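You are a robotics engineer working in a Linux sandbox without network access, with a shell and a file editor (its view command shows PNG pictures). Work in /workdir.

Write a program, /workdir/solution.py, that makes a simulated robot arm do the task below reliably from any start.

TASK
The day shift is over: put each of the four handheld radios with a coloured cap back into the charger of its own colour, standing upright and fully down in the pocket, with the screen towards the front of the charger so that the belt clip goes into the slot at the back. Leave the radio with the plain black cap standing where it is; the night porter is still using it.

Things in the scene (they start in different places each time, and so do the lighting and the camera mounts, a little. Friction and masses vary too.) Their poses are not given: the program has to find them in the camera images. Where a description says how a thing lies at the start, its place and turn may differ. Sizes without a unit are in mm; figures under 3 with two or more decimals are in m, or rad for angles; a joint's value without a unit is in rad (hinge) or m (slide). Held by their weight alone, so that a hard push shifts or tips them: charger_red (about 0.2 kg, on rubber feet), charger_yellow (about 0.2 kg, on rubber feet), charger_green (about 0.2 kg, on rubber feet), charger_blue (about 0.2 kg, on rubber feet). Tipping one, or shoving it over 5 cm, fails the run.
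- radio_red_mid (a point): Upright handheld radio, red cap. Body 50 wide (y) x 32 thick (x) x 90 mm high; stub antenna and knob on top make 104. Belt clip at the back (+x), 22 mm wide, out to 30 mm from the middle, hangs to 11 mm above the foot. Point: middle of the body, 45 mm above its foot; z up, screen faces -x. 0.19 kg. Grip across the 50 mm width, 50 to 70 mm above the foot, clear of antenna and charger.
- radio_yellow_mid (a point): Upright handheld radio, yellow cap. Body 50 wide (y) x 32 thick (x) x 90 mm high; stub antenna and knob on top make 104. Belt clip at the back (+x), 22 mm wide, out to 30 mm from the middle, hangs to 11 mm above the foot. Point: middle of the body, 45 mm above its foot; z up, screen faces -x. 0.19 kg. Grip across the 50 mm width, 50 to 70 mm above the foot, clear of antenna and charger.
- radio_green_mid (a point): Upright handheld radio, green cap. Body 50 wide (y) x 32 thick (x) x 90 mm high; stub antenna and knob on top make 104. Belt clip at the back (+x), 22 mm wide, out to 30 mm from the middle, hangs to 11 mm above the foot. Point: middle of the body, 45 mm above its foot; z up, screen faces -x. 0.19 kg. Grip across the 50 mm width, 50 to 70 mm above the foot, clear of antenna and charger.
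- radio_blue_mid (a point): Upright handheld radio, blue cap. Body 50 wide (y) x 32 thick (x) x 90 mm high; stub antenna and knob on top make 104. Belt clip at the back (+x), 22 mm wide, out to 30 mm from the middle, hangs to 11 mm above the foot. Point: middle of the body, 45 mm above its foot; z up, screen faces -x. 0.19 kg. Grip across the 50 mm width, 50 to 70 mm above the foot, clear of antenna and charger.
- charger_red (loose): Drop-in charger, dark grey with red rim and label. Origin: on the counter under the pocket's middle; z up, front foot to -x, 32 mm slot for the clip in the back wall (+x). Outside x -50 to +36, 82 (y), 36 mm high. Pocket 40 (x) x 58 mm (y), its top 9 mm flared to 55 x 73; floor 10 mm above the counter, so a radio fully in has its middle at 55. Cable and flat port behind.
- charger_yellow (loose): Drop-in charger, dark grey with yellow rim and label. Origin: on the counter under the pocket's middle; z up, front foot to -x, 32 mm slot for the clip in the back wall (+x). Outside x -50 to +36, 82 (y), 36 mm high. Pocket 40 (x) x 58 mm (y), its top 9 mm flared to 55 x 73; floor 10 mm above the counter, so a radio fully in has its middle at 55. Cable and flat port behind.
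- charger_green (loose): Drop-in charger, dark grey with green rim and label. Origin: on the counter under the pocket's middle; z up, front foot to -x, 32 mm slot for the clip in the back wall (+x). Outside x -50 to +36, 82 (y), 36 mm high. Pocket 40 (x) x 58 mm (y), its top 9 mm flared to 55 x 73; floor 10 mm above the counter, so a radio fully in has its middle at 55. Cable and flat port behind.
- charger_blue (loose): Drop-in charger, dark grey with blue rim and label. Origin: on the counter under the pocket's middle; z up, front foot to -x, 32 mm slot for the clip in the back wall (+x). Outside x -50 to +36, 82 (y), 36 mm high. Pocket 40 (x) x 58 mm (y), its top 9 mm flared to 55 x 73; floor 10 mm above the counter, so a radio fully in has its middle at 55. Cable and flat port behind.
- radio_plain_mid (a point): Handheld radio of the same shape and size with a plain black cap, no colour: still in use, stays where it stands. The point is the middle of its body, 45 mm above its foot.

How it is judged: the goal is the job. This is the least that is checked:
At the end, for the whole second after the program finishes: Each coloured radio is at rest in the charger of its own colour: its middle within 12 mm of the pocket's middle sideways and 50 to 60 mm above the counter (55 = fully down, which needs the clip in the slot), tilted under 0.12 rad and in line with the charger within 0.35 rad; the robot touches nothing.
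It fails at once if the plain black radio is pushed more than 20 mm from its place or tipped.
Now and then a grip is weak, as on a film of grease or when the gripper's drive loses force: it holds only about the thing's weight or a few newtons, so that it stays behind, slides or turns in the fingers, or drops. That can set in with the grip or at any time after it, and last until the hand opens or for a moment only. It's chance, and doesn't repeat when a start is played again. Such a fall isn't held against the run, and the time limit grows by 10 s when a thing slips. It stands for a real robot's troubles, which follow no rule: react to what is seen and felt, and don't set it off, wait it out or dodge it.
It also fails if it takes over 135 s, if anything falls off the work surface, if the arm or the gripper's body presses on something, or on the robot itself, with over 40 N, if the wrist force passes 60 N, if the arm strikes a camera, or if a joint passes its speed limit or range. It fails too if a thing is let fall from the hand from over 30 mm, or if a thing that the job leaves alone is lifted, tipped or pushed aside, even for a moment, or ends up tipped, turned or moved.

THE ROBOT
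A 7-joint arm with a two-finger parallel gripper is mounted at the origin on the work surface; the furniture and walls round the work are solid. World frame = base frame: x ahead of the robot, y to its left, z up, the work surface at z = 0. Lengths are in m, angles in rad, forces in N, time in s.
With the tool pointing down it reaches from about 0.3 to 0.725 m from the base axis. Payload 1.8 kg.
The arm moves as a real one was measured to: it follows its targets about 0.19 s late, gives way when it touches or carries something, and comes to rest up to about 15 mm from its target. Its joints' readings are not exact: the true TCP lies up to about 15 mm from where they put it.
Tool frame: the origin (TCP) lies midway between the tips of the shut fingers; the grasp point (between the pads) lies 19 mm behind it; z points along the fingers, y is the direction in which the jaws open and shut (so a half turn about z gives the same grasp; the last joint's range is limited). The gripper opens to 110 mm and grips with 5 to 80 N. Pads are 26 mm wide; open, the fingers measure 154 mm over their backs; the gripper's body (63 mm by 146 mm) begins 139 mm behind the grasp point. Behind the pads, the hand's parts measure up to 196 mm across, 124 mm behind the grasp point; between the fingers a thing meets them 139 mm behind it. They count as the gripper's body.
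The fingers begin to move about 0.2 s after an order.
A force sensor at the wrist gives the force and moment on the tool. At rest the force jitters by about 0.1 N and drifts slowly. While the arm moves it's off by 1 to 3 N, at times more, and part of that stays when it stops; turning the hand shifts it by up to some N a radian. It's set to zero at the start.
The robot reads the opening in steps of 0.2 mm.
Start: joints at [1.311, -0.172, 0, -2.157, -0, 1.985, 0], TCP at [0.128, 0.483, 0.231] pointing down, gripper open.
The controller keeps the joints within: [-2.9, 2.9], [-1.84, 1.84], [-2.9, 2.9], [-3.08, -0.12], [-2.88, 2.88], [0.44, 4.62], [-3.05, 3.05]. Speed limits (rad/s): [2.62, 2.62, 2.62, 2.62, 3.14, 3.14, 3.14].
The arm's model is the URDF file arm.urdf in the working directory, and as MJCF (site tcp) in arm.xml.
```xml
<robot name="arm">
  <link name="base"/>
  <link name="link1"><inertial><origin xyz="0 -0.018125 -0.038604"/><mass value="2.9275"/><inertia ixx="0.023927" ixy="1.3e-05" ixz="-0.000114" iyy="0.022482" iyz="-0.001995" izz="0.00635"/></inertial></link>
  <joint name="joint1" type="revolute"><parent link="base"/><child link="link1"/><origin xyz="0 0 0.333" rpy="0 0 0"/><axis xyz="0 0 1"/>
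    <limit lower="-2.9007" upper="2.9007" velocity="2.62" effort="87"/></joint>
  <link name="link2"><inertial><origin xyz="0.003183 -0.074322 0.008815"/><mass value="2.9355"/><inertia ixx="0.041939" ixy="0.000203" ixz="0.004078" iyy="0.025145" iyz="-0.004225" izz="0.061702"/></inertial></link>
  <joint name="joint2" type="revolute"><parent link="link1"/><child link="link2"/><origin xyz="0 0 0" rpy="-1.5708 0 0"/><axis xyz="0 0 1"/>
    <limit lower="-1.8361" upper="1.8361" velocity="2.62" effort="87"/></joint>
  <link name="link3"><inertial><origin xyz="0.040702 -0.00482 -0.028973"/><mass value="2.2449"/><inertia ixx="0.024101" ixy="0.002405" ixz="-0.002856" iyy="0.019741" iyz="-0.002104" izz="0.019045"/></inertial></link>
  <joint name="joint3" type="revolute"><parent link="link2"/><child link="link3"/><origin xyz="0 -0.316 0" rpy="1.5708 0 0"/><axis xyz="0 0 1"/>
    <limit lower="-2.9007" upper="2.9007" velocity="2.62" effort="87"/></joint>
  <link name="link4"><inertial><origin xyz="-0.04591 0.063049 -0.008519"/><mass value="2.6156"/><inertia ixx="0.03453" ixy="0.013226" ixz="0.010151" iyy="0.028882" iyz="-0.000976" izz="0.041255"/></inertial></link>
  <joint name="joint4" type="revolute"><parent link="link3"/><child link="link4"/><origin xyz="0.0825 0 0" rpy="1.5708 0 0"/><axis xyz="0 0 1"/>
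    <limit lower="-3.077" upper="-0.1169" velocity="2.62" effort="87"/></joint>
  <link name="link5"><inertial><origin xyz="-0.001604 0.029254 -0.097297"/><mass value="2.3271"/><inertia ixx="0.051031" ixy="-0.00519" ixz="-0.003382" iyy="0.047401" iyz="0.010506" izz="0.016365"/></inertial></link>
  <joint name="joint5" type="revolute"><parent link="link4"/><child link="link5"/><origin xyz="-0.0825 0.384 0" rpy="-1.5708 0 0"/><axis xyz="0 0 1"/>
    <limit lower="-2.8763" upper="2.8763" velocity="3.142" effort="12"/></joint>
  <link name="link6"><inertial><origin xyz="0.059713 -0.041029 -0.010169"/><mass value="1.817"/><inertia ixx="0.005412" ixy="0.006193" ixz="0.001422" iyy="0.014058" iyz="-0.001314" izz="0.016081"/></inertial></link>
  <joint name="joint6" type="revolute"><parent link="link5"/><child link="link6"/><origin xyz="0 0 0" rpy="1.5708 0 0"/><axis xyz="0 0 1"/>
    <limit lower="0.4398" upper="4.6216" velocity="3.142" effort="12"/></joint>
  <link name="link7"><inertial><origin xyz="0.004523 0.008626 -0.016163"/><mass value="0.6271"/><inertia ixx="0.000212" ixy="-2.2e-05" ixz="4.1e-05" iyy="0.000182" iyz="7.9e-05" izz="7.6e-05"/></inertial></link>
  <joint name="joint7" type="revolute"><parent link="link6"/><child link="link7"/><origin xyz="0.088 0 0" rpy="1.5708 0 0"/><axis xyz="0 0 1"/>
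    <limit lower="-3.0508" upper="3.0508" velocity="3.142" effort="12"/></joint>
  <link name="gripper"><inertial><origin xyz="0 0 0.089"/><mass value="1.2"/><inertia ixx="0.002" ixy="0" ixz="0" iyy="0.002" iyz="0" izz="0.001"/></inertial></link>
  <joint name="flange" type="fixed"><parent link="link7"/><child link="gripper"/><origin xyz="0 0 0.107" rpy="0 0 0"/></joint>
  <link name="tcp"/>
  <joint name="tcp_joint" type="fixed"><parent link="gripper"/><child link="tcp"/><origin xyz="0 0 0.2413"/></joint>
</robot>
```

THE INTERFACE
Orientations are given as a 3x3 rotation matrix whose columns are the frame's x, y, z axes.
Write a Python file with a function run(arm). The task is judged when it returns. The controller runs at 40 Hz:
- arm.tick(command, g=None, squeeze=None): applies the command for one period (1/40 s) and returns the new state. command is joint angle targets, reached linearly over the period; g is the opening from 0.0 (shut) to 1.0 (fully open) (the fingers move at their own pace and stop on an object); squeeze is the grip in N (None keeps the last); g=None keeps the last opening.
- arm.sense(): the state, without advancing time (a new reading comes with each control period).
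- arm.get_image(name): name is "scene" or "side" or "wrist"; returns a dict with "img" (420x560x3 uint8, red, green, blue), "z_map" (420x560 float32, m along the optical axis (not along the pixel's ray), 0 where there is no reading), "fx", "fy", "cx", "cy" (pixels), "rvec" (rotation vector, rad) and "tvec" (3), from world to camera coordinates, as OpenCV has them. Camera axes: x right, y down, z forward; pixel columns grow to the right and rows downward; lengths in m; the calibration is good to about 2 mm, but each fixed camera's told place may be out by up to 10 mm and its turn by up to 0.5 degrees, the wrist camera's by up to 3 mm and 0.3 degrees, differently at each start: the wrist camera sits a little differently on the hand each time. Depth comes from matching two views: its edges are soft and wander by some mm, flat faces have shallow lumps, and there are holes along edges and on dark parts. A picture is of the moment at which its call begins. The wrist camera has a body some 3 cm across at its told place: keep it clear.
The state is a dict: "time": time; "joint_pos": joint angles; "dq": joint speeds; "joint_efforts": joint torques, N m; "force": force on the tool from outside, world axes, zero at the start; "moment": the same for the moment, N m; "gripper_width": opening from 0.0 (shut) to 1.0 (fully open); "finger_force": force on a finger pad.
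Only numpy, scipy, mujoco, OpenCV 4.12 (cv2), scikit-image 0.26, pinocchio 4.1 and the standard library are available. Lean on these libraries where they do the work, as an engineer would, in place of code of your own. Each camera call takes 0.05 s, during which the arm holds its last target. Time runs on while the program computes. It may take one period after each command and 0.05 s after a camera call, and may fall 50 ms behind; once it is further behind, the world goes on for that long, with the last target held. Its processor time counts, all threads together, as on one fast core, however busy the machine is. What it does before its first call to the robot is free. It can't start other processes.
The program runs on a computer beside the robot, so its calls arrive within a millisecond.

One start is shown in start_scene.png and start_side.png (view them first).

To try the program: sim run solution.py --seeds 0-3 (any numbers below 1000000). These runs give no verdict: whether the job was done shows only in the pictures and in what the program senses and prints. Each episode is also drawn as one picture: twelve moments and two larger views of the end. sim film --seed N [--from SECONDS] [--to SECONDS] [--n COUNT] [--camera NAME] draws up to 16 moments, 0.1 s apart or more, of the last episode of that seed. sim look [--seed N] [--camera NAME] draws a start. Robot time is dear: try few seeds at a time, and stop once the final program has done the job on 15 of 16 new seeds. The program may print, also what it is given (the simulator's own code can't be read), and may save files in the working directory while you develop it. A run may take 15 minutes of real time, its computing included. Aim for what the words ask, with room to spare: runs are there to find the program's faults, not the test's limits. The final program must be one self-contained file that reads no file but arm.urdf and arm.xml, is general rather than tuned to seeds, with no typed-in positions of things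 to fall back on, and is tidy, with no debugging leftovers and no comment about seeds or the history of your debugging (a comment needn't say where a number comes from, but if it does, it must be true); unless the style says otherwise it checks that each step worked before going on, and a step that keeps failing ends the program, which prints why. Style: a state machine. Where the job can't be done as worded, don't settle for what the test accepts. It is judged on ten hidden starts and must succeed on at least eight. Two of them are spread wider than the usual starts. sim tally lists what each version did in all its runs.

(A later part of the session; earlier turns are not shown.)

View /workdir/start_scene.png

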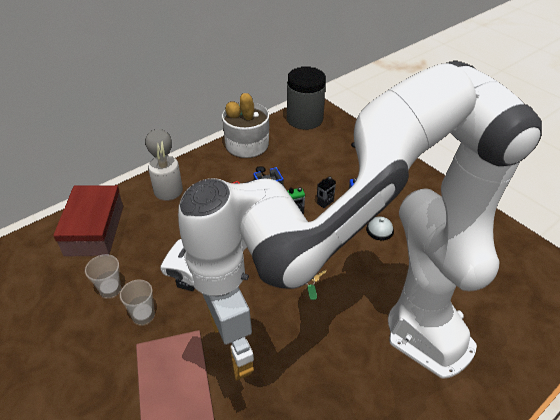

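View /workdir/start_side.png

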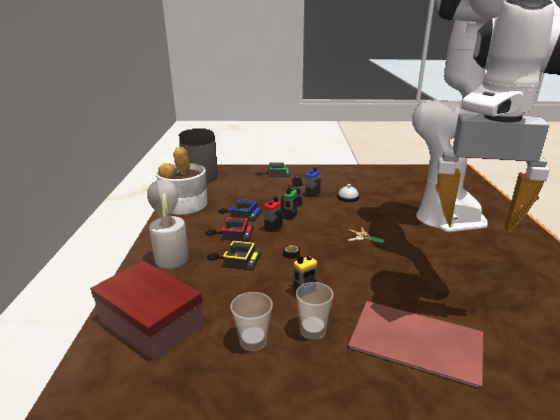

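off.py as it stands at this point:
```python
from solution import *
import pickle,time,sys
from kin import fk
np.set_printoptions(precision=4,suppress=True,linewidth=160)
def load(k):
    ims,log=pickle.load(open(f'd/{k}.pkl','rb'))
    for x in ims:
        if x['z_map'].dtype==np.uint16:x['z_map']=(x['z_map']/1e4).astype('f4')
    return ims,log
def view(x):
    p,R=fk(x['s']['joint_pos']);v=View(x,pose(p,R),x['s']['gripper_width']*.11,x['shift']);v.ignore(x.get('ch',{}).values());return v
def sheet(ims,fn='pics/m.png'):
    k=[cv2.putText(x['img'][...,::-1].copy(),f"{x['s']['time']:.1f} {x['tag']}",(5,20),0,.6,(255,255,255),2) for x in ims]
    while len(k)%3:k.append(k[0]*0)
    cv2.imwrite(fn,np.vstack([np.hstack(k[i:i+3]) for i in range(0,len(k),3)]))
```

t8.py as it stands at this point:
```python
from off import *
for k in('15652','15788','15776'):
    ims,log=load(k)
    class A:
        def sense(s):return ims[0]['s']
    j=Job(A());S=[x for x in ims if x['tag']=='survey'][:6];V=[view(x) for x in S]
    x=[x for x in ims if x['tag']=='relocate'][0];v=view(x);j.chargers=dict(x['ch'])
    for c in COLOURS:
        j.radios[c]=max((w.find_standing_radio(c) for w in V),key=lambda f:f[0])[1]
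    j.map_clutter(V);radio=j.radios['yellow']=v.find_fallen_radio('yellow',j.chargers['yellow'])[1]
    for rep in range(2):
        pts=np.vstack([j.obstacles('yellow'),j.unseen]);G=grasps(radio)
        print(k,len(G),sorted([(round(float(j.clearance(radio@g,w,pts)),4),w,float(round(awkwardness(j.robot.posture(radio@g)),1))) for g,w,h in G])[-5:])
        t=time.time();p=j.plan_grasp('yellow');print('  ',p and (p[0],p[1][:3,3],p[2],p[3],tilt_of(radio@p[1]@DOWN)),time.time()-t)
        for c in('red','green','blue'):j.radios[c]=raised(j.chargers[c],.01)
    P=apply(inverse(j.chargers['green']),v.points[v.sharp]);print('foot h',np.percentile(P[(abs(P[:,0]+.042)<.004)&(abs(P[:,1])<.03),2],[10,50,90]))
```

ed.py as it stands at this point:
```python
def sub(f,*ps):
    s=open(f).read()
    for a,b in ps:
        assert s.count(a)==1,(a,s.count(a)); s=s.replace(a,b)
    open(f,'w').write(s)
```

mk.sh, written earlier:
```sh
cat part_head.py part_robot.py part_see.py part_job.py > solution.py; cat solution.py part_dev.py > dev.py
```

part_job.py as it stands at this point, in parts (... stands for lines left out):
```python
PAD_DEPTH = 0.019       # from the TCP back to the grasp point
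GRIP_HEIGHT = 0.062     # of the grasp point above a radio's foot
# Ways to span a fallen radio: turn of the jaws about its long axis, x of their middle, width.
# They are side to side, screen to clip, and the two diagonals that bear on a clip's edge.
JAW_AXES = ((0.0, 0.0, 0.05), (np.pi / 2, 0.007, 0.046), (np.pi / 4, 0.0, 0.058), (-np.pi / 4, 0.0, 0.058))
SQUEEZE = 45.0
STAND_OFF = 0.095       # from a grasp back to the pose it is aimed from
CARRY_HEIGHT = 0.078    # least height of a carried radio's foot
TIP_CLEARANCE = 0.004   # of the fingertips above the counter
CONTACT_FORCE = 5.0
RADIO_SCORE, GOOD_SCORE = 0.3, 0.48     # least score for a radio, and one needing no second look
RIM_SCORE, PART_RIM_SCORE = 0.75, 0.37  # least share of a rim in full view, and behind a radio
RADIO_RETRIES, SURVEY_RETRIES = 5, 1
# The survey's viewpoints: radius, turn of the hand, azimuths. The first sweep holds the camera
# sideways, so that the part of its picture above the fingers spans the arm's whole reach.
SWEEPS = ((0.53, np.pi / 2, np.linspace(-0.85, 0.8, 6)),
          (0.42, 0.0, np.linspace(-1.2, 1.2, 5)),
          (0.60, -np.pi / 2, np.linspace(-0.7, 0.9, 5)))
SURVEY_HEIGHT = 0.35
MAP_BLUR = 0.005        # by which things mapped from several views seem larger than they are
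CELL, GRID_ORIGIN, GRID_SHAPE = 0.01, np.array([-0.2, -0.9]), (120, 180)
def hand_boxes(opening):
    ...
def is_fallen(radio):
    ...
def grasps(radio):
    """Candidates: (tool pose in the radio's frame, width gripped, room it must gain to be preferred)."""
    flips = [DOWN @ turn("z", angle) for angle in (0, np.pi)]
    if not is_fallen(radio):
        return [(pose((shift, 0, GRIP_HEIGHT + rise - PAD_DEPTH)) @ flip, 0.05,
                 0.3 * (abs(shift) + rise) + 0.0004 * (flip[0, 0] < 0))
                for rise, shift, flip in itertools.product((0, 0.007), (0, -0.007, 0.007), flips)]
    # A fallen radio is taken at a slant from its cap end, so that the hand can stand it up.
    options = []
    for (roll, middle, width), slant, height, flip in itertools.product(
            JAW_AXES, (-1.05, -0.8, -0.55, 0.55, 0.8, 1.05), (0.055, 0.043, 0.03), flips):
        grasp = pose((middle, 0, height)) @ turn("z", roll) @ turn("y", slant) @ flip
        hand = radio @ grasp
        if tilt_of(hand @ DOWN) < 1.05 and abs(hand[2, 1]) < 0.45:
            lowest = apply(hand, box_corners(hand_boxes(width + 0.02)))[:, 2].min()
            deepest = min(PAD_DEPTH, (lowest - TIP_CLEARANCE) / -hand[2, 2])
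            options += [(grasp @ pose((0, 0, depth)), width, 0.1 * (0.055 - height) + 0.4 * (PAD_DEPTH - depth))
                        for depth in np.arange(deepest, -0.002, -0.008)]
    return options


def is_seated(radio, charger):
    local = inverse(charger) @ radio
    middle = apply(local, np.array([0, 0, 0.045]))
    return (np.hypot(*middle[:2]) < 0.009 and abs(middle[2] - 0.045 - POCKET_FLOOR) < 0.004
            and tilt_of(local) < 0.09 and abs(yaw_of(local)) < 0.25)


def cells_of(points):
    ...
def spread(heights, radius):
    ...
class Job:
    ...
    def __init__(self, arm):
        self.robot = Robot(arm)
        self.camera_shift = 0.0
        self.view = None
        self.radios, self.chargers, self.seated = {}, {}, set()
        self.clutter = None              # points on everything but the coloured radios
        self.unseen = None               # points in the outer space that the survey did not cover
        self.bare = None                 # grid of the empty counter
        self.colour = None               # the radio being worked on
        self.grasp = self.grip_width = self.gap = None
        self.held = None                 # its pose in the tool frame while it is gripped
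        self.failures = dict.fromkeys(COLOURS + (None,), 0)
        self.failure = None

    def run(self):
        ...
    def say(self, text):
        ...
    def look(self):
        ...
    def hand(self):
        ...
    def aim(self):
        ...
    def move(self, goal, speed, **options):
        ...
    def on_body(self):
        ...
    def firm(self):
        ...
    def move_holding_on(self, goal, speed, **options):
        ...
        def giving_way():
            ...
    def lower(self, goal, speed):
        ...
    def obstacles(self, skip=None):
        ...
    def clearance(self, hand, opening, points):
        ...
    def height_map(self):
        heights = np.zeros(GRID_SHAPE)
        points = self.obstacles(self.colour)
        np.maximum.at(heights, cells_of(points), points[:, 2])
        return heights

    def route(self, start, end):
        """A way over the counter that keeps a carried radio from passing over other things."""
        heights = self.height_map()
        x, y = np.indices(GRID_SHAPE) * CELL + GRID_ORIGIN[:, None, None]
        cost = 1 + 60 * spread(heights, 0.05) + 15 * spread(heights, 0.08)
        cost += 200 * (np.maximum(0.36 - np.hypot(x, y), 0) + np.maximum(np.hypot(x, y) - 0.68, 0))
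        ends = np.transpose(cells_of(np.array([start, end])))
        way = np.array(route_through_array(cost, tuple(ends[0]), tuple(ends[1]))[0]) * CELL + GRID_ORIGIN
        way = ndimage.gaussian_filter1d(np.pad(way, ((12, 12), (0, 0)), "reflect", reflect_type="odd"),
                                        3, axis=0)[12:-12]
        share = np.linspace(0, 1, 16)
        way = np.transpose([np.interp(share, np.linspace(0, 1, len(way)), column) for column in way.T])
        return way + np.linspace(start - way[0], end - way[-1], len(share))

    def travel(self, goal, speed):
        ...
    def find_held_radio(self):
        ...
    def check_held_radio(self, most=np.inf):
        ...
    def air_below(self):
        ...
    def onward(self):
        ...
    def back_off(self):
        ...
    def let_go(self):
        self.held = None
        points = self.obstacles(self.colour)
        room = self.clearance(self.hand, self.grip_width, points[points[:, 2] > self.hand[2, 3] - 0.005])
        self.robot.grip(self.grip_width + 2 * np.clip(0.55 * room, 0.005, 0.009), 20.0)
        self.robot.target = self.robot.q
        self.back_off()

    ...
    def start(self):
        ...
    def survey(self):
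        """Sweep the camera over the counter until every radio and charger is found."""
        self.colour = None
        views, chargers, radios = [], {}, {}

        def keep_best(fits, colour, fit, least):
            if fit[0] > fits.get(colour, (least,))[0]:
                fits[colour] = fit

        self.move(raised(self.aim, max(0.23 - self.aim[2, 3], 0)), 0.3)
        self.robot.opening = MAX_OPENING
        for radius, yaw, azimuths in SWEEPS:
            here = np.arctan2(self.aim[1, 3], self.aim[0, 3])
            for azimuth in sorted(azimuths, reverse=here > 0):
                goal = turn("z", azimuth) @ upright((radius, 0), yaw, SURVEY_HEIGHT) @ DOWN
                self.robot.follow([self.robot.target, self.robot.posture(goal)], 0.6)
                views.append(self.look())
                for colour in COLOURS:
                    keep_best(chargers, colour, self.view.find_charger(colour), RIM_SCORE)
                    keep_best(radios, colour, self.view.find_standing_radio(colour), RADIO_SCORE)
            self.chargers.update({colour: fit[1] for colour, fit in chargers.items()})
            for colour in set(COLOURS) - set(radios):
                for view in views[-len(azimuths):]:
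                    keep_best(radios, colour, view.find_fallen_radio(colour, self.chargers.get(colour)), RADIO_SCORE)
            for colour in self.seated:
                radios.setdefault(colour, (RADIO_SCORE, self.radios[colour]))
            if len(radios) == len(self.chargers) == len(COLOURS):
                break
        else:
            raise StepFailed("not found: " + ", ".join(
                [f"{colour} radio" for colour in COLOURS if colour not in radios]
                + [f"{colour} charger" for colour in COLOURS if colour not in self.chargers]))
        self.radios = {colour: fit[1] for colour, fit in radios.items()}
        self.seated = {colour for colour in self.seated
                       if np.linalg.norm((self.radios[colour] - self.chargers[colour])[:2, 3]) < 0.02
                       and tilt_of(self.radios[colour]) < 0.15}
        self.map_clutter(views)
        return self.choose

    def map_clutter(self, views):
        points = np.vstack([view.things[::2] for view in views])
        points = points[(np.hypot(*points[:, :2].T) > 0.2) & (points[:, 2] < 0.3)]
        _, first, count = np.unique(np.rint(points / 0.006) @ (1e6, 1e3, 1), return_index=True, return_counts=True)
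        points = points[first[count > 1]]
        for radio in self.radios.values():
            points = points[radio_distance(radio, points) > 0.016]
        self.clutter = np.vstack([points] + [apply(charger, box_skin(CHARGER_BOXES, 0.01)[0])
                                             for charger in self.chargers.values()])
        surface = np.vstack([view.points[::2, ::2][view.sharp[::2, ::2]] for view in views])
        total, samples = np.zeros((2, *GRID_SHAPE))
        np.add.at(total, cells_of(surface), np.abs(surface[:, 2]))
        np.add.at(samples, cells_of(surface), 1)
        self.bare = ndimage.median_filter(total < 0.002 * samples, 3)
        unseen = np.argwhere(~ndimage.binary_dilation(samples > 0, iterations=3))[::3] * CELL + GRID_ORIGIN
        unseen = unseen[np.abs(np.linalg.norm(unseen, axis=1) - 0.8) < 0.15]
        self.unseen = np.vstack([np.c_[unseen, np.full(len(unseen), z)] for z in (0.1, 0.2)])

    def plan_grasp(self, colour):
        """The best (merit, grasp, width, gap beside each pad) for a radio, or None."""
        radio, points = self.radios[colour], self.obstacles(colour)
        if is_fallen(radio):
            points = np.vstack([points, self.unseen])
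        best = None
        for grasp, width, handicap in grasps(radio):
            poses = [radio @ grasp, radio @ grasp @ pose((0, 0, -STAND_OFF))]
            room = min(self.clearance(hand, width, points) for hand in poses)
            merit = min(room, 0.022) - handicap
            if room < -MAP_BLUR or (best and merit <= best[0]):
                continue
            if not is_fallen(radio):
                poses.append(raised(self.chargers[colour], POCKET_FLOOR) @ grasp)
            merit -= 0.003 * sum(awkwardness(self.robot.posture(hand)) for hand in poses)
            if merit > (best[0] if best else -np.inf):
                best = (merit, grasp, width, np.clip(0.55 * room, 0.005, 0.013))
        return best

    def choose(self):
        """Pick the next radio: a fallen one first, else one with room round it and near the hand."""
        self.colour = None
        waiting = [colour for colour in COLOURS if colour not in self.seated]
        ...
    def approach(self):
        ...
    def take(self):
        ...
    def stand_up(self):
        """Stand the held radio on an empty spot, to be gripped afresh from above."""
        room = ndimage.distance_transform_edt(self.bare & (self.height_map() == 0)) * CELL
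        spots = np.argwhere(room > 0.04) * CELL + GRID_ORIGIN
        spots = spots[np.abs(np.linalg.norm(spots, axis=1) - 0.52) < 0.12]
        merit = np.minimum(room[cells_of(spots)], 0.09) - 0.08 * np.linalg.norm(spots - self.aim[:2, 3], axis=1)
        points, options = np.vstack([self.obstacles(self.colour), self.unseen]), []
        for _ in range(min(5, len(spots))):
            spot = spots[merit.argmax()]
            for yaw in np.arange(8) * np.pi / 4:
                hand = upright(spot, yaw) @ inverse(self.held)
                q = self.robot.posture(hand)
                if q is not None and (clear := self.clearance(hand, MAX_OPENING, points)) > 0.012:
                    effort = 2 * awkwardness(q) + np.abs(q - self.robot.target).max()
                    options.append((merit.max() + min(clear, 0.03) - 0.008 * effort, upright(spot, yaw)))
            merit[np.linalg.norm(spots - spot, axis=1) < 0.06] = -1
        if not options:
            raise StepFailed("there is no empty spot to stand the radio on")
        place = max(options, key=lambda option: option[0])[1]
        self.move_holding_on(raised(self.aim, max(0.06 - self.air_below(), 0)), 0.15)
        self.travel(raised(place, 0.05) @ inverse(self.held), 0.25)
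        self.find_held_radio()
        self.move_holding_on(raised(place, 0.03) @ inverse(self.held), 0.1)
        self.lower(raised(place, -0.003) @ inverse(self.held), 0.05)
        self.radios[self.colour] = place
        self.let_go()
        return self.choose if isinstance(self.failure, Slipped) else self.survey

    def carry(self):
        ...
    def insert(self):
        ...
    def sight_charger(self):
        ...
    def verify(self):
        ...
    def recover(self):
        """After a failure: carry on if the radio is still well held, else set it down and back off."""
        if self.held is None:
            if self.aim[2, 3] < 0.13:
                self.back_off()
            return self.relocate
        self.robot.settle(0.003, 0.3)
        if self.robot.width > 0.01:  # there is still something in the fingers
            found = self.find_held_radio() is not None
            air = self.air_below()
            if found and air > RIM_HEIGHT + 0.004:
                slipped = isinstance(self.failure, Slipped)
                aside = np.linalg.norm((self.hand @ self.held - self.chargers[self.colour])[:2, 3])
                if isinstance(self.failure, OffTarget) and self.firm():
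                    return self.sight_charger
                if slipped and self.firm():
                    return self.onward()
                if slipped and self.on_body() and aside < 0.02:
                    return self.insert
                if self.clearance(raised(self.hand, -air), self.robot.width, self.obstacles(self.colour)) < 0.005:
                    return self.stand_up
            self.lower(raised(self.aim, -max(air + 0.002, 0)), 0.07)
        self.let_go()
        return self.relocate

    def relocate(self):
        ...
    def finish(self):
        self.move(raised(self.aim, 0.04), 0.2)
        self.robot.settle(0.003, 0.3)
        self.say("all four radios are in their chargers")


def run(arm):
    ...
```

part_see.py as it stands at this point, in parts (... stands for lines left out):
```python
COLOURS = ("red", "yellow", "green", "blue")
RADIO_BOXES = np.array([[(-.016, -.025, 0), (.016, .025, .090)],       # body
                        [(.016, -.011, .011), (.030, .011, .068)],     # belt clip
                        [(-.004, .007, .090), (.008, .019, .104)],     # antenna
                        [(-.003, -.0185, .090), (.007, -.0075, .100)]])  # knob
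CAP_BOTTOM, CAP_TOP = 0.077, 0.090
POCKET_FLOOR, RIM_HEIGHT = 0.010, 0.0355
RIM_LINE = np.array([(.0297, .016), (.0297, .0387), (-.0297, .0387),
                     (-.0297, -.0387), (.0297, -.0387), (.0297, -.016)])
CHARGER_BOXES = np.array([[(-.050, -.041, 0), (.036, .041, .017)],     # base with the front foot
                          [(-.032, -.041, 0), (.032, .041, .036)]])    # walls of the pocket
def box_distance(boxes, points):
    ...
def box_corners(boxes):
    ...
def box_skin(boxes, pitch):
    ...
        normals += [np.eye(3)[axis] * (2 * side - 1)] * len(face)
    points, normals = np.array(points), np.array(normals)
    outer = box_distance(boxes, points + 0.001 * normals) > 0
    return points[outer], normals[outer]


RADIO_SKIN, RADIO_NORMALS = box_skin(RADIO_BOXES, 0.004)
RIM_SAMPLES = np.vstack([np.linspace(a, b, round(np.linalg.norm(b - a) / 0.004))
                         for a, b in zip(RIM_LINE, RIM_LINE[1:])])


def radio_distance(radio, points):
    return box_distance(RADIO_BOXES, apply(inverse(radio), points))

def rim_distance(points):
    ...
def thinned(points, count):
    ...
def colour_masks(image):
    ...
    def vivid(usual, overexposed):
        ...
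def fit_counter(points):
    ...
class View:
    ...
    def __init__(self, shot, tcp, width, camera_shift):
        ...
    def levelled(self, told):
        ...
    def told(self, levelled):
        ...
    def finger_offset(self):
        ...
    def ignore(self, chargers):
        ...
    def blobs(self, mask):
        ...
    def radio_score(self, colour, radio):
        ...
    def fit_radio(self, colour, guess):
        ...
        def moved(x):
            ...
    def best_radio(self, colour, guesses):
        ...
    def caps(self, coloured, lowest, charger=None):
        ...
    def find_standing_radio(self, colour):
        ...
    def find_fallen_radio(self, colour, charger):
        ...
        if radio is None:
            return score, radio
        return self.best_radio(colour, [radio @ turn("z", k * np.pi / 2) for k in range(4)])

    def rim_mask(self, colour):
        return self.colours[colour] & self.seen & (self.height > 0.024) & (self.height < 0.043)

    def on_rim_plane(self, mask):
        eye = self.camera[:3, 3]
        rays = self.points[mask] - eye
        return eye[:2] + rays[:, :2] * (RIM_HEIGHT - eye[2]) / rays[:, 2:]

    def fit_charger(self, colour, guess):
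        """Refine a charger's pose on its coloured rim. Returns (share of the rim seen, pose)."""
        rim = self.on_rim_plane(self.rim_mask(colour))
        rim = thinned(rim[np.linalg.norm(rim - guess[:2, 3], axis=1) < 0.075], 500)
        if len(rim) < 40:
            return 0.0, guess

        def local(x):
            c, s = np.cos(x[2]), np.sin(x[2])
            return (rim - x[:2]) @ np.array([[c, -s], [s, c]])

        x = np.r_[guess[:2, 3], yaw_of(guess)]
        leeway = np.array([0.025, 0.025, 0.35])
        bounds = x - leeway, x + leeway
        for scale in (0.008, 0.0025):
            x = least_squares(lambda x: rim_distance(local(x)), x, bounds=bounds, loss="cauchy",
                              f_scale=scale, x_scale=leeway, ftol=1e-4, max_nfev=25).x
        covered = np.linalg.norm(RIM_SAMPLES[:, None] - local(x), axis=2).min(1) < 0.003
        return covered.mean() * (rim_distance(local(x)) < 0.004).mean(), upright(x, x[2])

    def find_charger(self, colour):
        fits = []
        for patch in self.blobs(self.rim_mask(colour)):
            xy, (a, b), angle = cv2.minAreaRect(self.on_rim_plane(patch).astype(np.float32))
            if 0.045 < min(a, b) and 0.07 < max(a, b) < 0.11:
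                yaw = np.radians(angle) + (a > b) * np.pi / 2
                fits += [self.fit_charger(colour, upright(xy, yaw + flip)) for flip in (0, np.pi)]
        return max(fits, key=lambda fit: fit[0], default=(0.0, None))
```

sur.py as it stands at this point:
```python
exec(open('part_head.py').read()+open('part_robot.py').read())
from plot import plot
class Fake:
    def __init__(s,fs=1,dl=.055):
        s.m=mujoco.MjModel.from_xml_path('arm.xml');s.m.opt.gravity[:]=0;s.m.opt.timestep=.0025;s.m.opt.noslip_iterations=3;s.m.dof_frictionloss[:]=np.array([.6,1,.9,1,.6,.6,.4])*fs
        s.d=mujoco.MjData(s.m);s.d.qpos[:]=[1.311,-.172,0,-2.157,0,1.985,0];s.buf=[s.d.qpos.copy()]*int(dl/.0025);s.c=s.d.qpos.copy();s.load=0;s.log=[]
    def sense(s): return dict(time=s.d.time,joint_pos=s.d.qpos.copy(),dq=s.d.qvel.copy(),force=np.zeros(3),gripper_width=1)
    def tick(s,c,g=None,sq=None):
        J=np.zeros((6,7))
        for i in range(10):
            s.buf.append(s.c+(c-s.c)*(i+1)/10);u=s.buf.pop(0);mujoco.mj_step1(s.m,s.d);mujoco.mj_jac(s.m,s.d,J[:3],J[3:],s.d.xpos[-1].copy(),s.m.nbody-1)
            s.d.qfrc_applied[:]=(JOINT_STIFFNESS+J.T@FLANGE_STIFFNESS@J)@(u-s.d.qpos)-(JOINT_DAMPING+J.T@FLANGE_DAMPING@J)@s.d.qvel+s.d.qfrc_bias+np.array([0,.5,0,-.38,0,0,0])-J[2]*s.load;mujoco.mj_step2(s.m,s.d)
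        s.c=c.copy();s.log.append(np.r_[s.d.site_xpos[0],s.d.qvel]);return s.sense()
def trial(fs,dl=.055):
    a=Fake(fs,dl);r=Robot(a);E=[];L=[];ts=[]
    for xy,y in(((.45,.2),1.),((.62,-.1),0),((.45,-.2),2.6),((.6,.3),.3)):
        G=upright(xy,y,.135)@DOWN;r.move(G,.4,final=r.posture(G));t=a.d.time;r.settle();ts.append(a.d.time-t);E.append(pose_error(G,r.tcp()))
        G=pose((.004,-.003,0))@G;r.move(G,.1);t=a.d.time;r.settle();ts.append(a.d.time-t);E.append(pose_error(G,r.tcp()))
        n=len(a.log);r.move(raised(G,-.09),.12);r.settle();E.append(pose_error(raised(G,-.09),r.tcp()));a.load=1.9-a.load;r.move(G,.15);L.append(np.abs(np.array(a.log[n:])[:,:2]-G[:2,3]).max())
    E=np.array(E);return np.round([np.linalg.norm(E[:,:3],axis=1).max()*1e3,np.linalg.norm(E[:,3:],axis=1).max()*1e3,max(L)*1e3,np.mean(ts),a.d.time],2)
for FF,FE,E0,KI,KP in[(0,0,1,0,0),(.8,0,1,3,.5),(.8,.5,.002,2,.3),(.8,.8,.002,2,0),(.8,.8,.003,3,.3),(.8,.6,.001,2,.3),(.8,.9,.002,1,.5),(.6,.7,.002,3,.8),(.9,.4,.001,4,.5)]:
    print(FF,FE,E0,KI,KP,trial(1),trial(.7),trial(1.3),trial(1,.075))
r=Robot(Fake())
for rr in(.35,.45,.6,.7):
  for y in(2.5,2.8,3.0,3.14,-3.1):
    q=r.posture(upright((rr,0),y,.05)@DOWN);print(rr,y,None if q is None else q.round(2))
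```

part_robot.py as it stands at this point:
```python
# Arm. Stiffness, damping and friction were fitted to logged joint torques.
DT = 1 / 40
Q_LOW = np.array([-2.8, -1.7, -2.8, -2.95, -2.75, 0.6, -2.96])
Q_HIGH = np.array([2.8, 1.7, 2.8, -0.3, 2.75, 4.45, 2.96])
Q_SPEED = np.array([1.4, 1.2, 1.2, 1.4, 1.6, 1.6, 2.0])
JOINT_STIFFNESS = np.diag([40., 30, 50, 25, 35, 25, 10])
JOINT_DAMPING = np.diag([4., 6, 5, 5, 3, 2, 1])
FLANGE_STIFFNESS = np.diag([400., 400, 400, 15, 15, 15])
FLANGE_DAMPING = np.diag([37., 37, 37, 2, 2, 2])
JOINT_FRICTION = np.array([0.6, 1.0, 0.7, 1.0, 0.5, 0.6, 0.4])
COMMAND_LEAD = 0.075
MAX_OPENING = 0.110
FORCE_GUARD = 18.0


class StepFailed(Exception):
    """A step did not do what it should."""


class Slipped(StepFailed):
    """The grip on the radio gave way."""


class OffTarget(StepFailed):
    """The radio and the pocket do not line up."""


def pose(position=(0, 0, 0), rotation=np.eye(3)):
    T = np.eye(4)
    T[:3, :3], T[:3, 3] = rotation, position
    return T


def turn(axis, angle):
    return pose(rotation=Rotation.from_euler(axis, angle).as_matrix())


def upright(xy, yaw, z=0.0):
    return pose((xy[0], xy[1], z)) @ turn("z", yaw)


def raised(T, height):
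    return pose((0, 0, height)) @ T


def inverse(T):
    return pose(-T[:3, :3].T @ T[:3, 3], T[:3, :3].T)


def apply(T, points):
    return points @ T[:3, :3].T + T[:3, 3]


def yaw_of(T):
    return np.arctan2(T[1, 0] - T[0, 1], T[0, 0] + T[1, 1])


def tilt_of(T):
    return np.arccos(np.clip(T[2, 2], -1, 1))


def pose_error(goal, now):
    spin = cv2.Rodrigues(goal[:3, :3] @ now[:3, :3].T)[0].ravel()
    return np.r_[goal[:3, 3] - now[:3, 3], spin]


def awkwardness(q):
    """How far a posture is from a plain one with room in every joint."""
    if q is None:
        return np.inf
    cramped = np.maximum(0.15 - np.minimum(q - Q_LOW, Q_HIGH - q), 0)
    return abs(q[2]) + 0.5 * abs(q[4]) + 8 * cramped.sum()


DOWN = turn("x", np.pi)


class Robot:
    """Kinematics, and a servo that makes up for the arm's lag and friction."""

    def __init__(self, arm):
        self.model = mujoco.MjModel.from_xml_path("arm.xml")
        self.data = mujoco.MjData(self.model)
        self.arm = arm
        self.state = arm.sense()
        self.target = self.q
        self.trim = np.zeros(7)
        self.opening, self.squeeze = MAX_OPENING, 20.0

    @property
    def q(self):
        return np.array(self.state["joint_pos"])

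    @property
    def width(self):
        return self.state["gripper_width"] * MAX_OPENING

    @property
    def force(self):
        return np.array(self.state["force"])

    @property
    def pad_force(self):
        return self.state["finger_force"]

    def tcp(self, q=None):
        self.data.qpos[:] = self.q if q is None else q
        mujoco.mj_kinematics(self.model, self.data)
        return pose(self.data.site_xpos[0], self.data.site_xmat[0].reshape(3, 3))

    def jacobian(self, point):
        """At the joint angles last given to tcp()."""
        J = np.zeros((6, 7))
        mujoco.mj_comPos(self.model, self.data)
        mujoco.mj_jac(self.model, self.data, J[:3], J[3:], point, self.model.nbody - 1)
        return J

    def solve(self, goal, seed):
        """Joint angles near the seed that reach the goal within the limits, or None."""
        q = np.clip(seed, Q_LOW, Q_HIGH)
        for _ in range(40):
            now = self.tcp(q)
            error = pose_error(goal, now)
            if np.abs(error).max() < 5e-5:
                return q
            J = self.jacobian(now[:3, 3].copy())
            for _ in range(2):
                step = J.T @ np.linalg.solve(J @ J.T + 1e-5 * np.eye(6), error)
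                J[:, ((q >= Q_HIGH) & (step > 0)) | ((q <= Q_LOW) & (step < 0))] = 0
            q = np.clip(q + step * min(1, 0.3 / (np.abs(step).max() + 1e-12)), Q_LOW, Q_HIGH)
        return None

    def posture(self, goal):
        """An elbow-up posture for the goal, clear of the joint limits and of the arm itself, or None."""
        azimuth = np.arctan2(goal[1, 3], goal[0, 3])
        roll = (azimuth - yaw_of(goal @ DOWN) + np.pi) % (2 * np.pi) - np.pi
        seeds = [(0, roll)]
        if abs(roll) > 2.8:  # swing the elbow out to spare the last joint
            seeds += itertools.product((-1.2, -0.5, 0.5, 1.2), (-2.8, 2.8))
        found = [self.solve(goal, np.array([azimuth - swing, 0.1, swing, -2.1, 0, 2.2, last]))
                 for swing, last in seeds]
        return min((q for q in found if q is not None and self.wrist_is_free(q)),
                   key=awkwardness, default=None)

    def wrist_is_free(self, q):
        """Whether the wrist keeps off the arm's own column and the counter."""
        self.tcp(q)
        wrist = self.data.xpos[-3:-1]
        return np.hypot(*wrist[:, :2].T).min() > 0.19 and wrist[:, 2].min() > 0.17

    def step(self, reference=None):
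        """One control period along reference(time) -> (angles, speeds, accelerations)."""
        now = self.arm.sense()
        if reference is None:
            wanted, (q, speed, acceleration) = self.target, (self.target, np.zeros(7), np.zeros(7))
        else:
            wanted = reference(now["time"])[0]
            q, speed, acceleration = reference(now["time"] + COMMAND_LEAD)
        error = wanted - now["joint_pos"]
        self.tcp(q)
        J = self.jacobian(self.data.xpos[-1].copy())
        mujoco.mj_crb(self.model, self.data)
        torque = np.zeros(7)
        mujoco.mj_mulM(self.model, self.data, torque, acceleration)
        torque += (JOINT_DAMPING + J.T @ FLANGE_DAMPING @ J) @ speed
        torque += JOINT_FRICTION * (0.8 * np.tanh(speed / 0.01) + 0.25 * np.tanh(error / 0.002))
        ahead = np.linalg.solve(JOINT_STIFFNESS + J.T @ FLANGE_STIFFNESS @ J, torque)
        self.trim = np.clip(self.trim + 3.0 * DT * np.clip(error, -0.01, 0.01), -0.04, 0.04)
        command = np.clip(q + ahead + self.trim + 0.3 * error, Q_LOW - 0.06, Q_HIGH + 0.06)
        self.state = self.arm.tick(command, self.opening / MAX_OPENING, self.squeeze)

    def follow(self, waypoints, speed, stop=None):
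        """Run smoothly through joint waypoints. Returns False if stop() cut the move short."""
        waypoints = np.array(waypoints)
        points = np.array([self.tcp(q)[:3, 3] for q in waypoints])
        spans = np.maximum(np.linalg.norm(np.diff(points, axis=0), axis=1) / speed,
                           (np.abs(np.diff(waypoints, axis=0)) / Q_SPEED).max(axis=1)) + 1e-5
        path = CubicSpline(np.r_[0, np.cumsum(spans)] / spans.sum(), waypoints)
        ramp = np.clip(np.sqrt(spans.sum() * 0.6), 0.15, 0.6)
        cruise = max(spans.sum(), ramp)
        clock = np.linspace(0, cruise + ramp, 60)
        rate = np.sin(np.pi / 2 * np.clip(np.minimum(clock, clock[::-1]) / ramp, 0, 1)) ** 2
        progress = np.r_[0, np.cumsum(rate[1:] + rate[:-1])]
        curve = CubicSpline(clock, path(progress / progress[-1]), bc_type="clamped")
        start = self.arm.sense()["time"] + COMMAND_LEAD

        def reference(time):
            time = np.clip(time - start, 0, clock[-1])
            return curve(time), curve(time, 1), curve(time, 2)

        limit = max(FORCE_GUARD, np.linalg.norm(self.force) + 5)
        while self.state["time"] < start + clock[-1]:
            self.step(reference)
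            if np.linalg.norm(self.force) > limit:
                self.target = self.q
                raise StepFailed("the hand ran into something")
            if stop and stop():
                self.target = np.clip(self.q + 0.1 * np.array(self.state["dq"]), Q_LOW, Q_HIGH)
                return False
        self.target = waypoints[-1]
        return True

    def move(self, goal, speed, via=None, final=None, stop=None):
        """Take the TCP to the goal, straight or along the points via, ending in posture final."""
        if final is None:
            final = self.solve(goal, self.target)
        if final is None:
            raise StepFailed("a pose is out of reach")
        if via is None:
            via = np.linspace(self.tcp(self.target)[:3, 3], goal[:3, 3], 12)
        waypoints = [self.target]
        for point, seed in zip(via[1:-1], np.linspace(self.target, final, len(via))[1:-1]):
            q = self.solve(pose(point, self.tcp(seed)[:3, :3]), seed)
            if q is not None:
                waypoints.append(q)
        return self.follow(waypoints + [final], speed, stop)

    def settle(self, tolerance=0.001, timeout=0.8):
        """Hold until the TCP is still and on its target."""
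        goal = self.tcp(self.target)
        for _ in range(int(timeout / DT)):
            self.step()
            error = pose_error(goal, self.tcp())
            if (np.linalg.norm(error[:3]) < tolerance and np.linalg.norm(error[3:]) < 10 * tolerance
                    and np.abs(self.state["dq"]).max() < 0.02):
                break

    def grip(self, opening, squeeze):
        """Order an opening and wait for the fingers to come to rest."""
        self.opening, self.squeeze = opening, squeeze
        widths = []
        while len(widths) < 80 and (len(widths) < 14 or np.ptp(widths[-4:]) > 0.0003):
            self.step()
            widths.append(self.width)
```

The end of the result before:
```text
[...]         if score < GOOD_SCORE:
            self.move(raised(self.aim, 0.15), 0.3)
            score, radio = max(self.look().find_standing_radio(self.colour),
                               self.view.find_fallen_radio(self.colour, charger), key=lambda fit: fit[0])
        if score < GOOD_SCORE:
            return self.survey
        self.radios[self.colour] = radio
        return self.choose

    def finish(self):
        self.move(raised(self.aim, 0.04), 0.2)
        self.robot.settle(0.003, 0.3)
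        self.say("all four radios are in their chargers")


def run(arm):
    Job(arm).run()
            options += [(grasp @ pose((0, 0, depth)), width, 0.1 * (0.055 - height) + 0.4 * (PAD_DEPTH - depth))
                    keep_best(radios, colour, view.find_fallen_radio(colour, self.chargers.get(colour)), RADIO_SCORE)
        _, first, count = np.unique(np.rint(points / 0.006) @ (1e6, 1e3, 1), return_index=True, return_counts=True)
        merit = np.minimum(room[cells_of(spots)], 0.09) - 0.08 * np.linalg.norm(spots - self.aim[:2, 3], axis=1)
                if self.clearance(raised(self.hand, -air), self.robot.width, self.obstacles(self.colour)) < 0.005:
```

```bash
cd /workdir; cat > t8.py <<'E'
from off import *
A_=[]
for k in sys.argv[1:]:
    ims,log=load(k)
    class A:
        def sense(s):return ims[0]['s']
    j=Job(A());S=[x for x in ims if x['tag']=='survey'][:6];V=[view(x) for x in S]
    x=[x for x in ims if x['tag']=='relocate'][0];v=view(x);j.chargers=dict(x['ch']);A_+=[x]+[x for x in ims if x['tag']=='survey'][-3:-1]
    for c in COLOURS:
        j.radios[c]=max((w.find_standing_radio(c) for w in V),key=lambda f:f[0])[1]
    j.map_clutter(V);radio=j.radios['yellow']=v.find_fallen_radio('yellow',j.chargers['yellow'])[1];print(radio)
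    for rep in range(2):
        pts=np.vstack([j.obstacles('yellow'),j.unseen]);G=grasps(radio)
        print(k,len(G),sorted([(round(float(j.clearance(radio@g,w,pts)),4),w,float(round(awkwardness(j.robot.posture(radio@g)),1))) for g,w,h in G])[-8:])
        for c in('red','green','blue'):j.radios[c]=raised(j.chargers[c],.01)
sheet(A_)
E
python3 t8.py 16106
```

View /workdir/pics/m.png

```text
[[ 0.0075 -0.7086  0.7056  0.4306]
 [ 0.013  -0.7055 -0.7086 -0.3754]
 [ 0.9999  0.0145  0.0039  0.0155]
 [ 0.      0.      0.      1.    ]]
16106 18 [(-0.0238, 0.05, inf), (-0.0238, 0.05, inf), (-0.0085, 0.05, inf), (-0.0025, 0.05, 0.0), (-0.0002, 0.05, inf), (0.0039, 0.05, 0.0), (0.0079, 0.05, 1.5), (0.019, 0.05, 1.3)]
16106 18 [(-0.0238, 0.05, inf), (-0.0238, 0.05, inf), (-0.0085, 0.05, inf), (-0.0025, 0.05, 0.0), (-0.0002, 0.05, inf), (0.0039, 0.05, 0.0), (0.0079, 0.05, 1.5), (0.019, 0.05, 1.3)]
```

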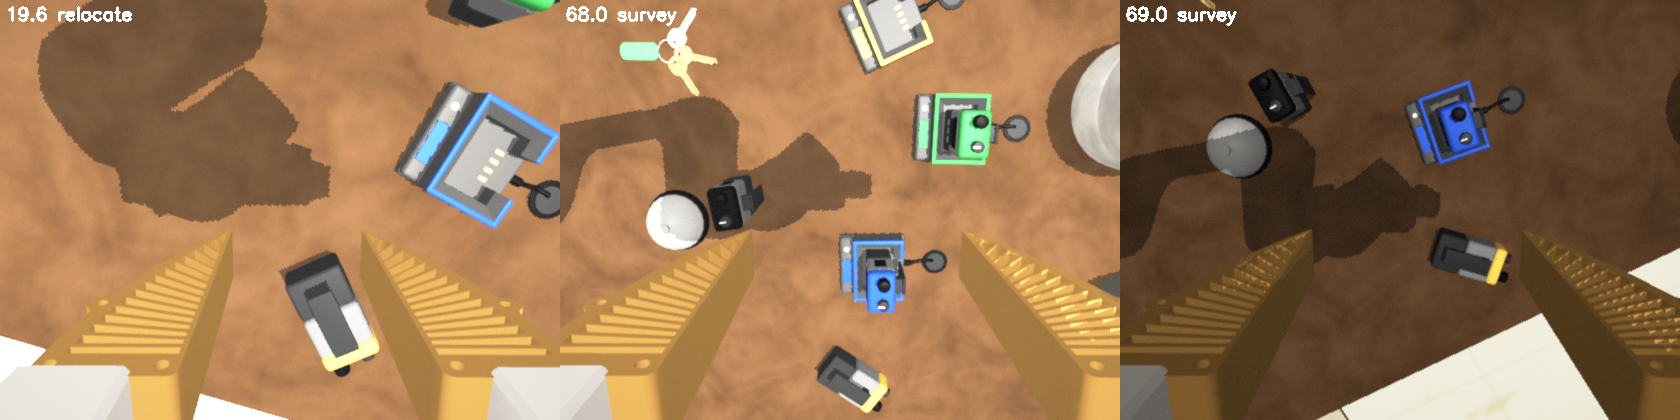

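```bash
cd /workdir; python3 - <<'E'
from ed import sub
s=open('part_job.py').read()
def between(a,b,new):
    global s
    i=s.index(a);j=s.index(b,i);s=s[:i]+new+s[j:]
between("    options = []\n    for (roll","def is_seated",'''    options = []
    for (roll, middle, width), slant, side, height, flip in itertools.product(
            JAW_AXES, (0.55, 0.8, 1.05, 1.3), (-1, 1), (0.055, 0.043, 0.03), flips):
        grasp = pose((middle, 0, height)) @ turn("z", roll) @ turn("y", side * slant) @ flip
        hand = radio @ grasp
        if tilt_of(hand @ DOWN) > 1.05 or abs(hand[2, 1]) > 0.45:
            continue
        corners = box_corners(hand_boxes(width + 0.02))
        deepest = (apply(hand, corners)[:, 2].min() - TIP_CLEARANCE) / -hand[2, 2]
        for depth in np.arange(min(deepest, PAD_DEPTH), -0.002, -0.008):
            tool = grasp @ pose((0, 0, depth))
            if apply(tool, corners)[:, 2].min() > TIP_CLEARANCE:  # also once the radio stands
                handicap = 0.1 * (0.055 - height) + 0.4 * (PAD_DEPTH - depth) + 0.01 * (slant > 1.1)
                options.append((tool, width, handicap))
    return options


''')
between("    def map_clutter","    def plan_grasp",'''    def map_clutter(self, views):
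        points = np.vstack([view.things[::2] for view in views])
        points = points[(np.hypot(*points[:, :2].T) > 0.2) & (points[:, 2] < 0.3)]
        voxels = np.rint(points / 0.006) @ (1e6, 1e3, 1)
        _, first, count = np.unique(voxels, return_index=True, return_counts=True)
        points = points[first[count > 1]]
        for radio in self.radios.values():
            points = points[radio_distance(radio, points) > 0.016]
        self.clutter = np.vstack([points] + [apply(charger, CHARGER_SKIN)
                                             for charger in self.chargers.values()])

    def map_counter(self, views):
        """Which cells are empty counter, which lie past its edge, and which were not seen."""
        surface = np.vstack([view.points[::2, ::2][view.sharp[::2, ::2]] for view in views])
        surface = surface[surface[:, 2] > -0.05]
        total, samples = np.zeros((2, *GRID_SHAPE))
        np.add.at(total, cells_of(surface), np.abs(surface[:, 2]))
        np.add.at(samples, cells_of(surface), 1)
        self.bare = ndimage.median_filter(total < 0.002 * samples, 3)
        self.past_edge = np.zeros(GRID_SHAPE, bool)
        for view in views:
            self.past_edge[cells_of(view.on_plane(view.sharp & (view.height < -0.05), 0.0))] = True
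        seen = ndimage.binary_dilation((samples > 0) | spread(1.0 * self.past_edge, 0.12).astype(bool),
                                       iterations=3)
        unseen = np.argwhere(~seen)[::3] * CELL + GRID_ORIGIN
        unseen = unseen[np.abs(np.linalg.norm(unseen, axis=1) - 0.8) < 0.15]
        self.unseen = np.vstack([np.c_[unseen, np.full(len(unseen), z)] for z in (0.1, 0.2)])

    def safe_posture(self, hand, points):
        """A posture for the hand in which the wrist's links clear the points, or None."""
        q = self.robot.posture(hand)
        if q is None or np.linalg.norm(points[:, None] - self.robot.wrist(q), axis=2).min() < WRIST_RADIUS:
            return None
        return q

''')
open('part_job.py','w').write(s)
sub('part_job.py',
("        self.map_clutter(views)\n","        self.map_clutter(views)\n        self.map_counter(views)\n"),
("        self.bare = None                 # grid of the empty counter\n","        self.bare = self.past_edge = None  # grids: empty counter, and beyond the counter\n"),
("awkwardness(self.robot.posture(hand)) for hand in poses)","awkwardness(self.safe_posture(hand, points)) for hand in poses)"),
("                q = self.robot.posture(hand)\n                if q is not None and","                q = self.safe_posture(hand, points)\n                if q is not None and"),
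("+ 15 * spread(heights, 0.08)\n","+ 15 * spread(heights, 0.08)\n        cost += 8 * spread(1.0 * self.past_edge, 0.15)\n"),
("keeps a carried radio from passing over other things.","keeps a carried radio away from other things and the edge."),
("CONTACT_FORCE = 5.0\n","WRIST_RADIUS = 0.1\nCONTACT_FORCE = 5.0\n"),
("        self.robot.settle(0.003, 0.3)\n        if self.robot.width > 0.01:","        self.robot.settle(0.003, 0.3)\n        self.robot.await_fingers()\n        if self.robot.width > 0.01:"),
("                    keep_best(radios, colour, view.find_fallen_radio(colour, self.chargers.get(colour)), RADIO_SCORE)","                    fit = view.find_fallen_radio(colour, self.chargers.get(colour))\n                    keep_best(radios, colour, fit, RADIO_SCORE)"),
("        merit = np.minimum(room[cells_of(spots)], 0.09) - 0.08 * np.linalg.norm(spots - self.aim[:2, 3], axis=1)","        away = np.linalg.norm(spots - self.aim[:2, 3], axis=1)\n        merit = np.minimum(room[cells_of(spots)], 0.09) - 0.08 * away"),
("                if self.clearance(raised(self.hand, -air), self.robot.width, self.obstacles(self.colour)) < 0.005:","                points = self.obstacles(self.colour)\n                if self.clearance(raised(self.hand, -air), self.robot.width, points) < 0.005:"))
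sub('part_see.py',
('''    def on_rim_plane(self, mask):
''','''    def on_plane(self, mask, height):
        """Where the rays of these pixels cross a level plane."""
'''),("(RIM_HEIGHT - eye[2])","(height - eye[2])"),("self.on_rim_plane(self.rim_mask(colour))","self.on_plane(self.rim_mask(colour), RIM_HEIGHT)"),("self.on_rim_plane(patch)","self.on_plane(patch, RIM_HEIGHT)"),
("RIM_SAMPLES =","CHARGER_SKIN = box_skin(CHARGER_BOXES, 0.01)[0]\nRIM_SAMPLES ="))
sub('part_robot.py',
('''    def wrist_is_free(self, q):
        """Whether the wrist keeps off the arm's own column and the counter."""
        self.tcp(q)
        wrist = self.data.xpos[-3:-1]
''','''    def wrist(self, q):
        """Where the last two joints are."""
        self.tcp(q)
        return self.data.xpos[-3:-1].copy()

    def wrist_is_free(self, q):
        """Whether the wrist keeps off the arm's own column and the counter."""
        wrist = self.wrist(q)
'''),("min() > 0.17","min() > 0.125"),
('''        widths = []
        while len(widths) < 80 and (len(widths) < 14 or np.ptp(widths[-4:]) > 0.0003):
''','''        for _ in range(10):  # the fingers start late
            self.step()
        self.await_fingers()

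    def await_fingers(self):
        widths = []
        while len(widths) < 4 or (np.ptp(widths[-4:]) > 0.0003 and len(widths) < 70):
'''))
E
sh mk.sh; sed -i 's/j.map_clutter(V);/j.map_clutter(V);j.map_counter(V);/; s/^        for c in(.red.*/        t=time.time();p=j.plan_grasp("yellow");print("  ",p and (p[0],p[1][:3,3],p[2],p[3],tilt_of(radio@p[1]@DOWN)),time.time()-t)\n&/' t8.py; python3 t8.py 16106 15652 15788 15776 | grep -v '^ *\[\|^1'
mv d/*.txt d/fx* old; sim run devdrop.py --seeds 17,20,21 2>&1 | grep -v '^      [ F]'
```

```text
   (np.float64(0.007524744888387276), array([-0.0075, -0.    ,  0.0529]), 0.05, np.float64(0.013), np.float64(0.26726009399318934)) 0.48357415199279785
   (np.float64(0.007524744888387276), array([-0.0075, -0.    ,  0.0529]), 0.05, np.float64(0.013), np.float64(0.26726009399318934)) 0.49168848991394043
   None 0.1774158477783203
   None 0.17476129531860352
   (np.float64(-0.01663639994342857), array([ 0.007 , -0.0082,  0.0527]), 0.046, np.float64(0.005), np.float64(0.2592595467985083)) 0.5655207633972168
   (np.float64(-0.020759832433553945), array([ 0.007 , -0.0077,  0.0279]), 0.046, np.float64(0.005), np.float64(0.2592595467985083)) 0.4677717685699463
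   (np.float64(0.00711139137941705), array([0.0018, 0.0018, 0.0535]), 0.058, np.float64(0.008752671110486731), np.float64(0.5155382940252222)) 0.6335556507110596
   (np.float64(0.009350674994675469), array([0.0018, 0.0018, 0.0535]), 0.058, np.float64(0.009984277098878861), np.float64(0.5155382940252222)) 0.6263761520385742
seed 17: ran (100.17 s, 3.44 s of it while the program computed)
  peaks (forces smoothed over 0.04 s; joint_speed as a share of its limit): {'wrist_N': 4.55, 'joint_speed': 0.66}
  printed:
      14.9 s  carry (yellow): the grip gave way
      54.2 s  the green radio is in its charger
      68.5 s  the blue radio is in its charger
      82.1 s  the yellow radio is in its charger
      97.6 s  the red radio is in its charger
      98.7 s  all four radios are in their chargers
    saved 16272
seed 20: ran (95.11 s, 2.43 s of it while the program computed)
  peaks (forces smoothed over 0.04 s; joint_speed as a share of its limit): {'wrist_N': 7.15, 'joint_speed': 0.66}
  printed:
      15.2 s  carry (yellow): the grip gave way
      44.0 s  the yellow radio is in its charger
      49.0 s  take (red): the grip gave way
      65.1 s  the red radio is in its charger
      79.1 s  the green radio is in its charger
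      92.5 s  the blue radio is in its charger
      93.6 s  all four radios are in their chargers
    saved 16271
seed 21: ran (96.05 s, 3.02 s of it while the program computed)
  peaks (forces smoothed over 0.04 s; joint_speed as a share of its limit): {'wrist_N': 5.89, 'joint_speed': 0.65}
  printed:
      15.0 s  carry (yellow): the grip gave way
      35.9 s  take (yellow): the grip gave way
      50.7 s  the yellow radio is in its charger
      65.0 s  the blue radio is in its charger
      78.5 s  the red radio is in its charger
      93.4 s  the green radio is in its charger
      94.5 s  all four radios are in their chargers
    saved 16269
seed 17 drawn, picture: /workdir/pics/film_30_17.png
seed 20 drawn, picture: /workdir/pics/film_30_20.png
seed 21 drawn, picture: /workdir/pics/film_30_21.png
3 run
```

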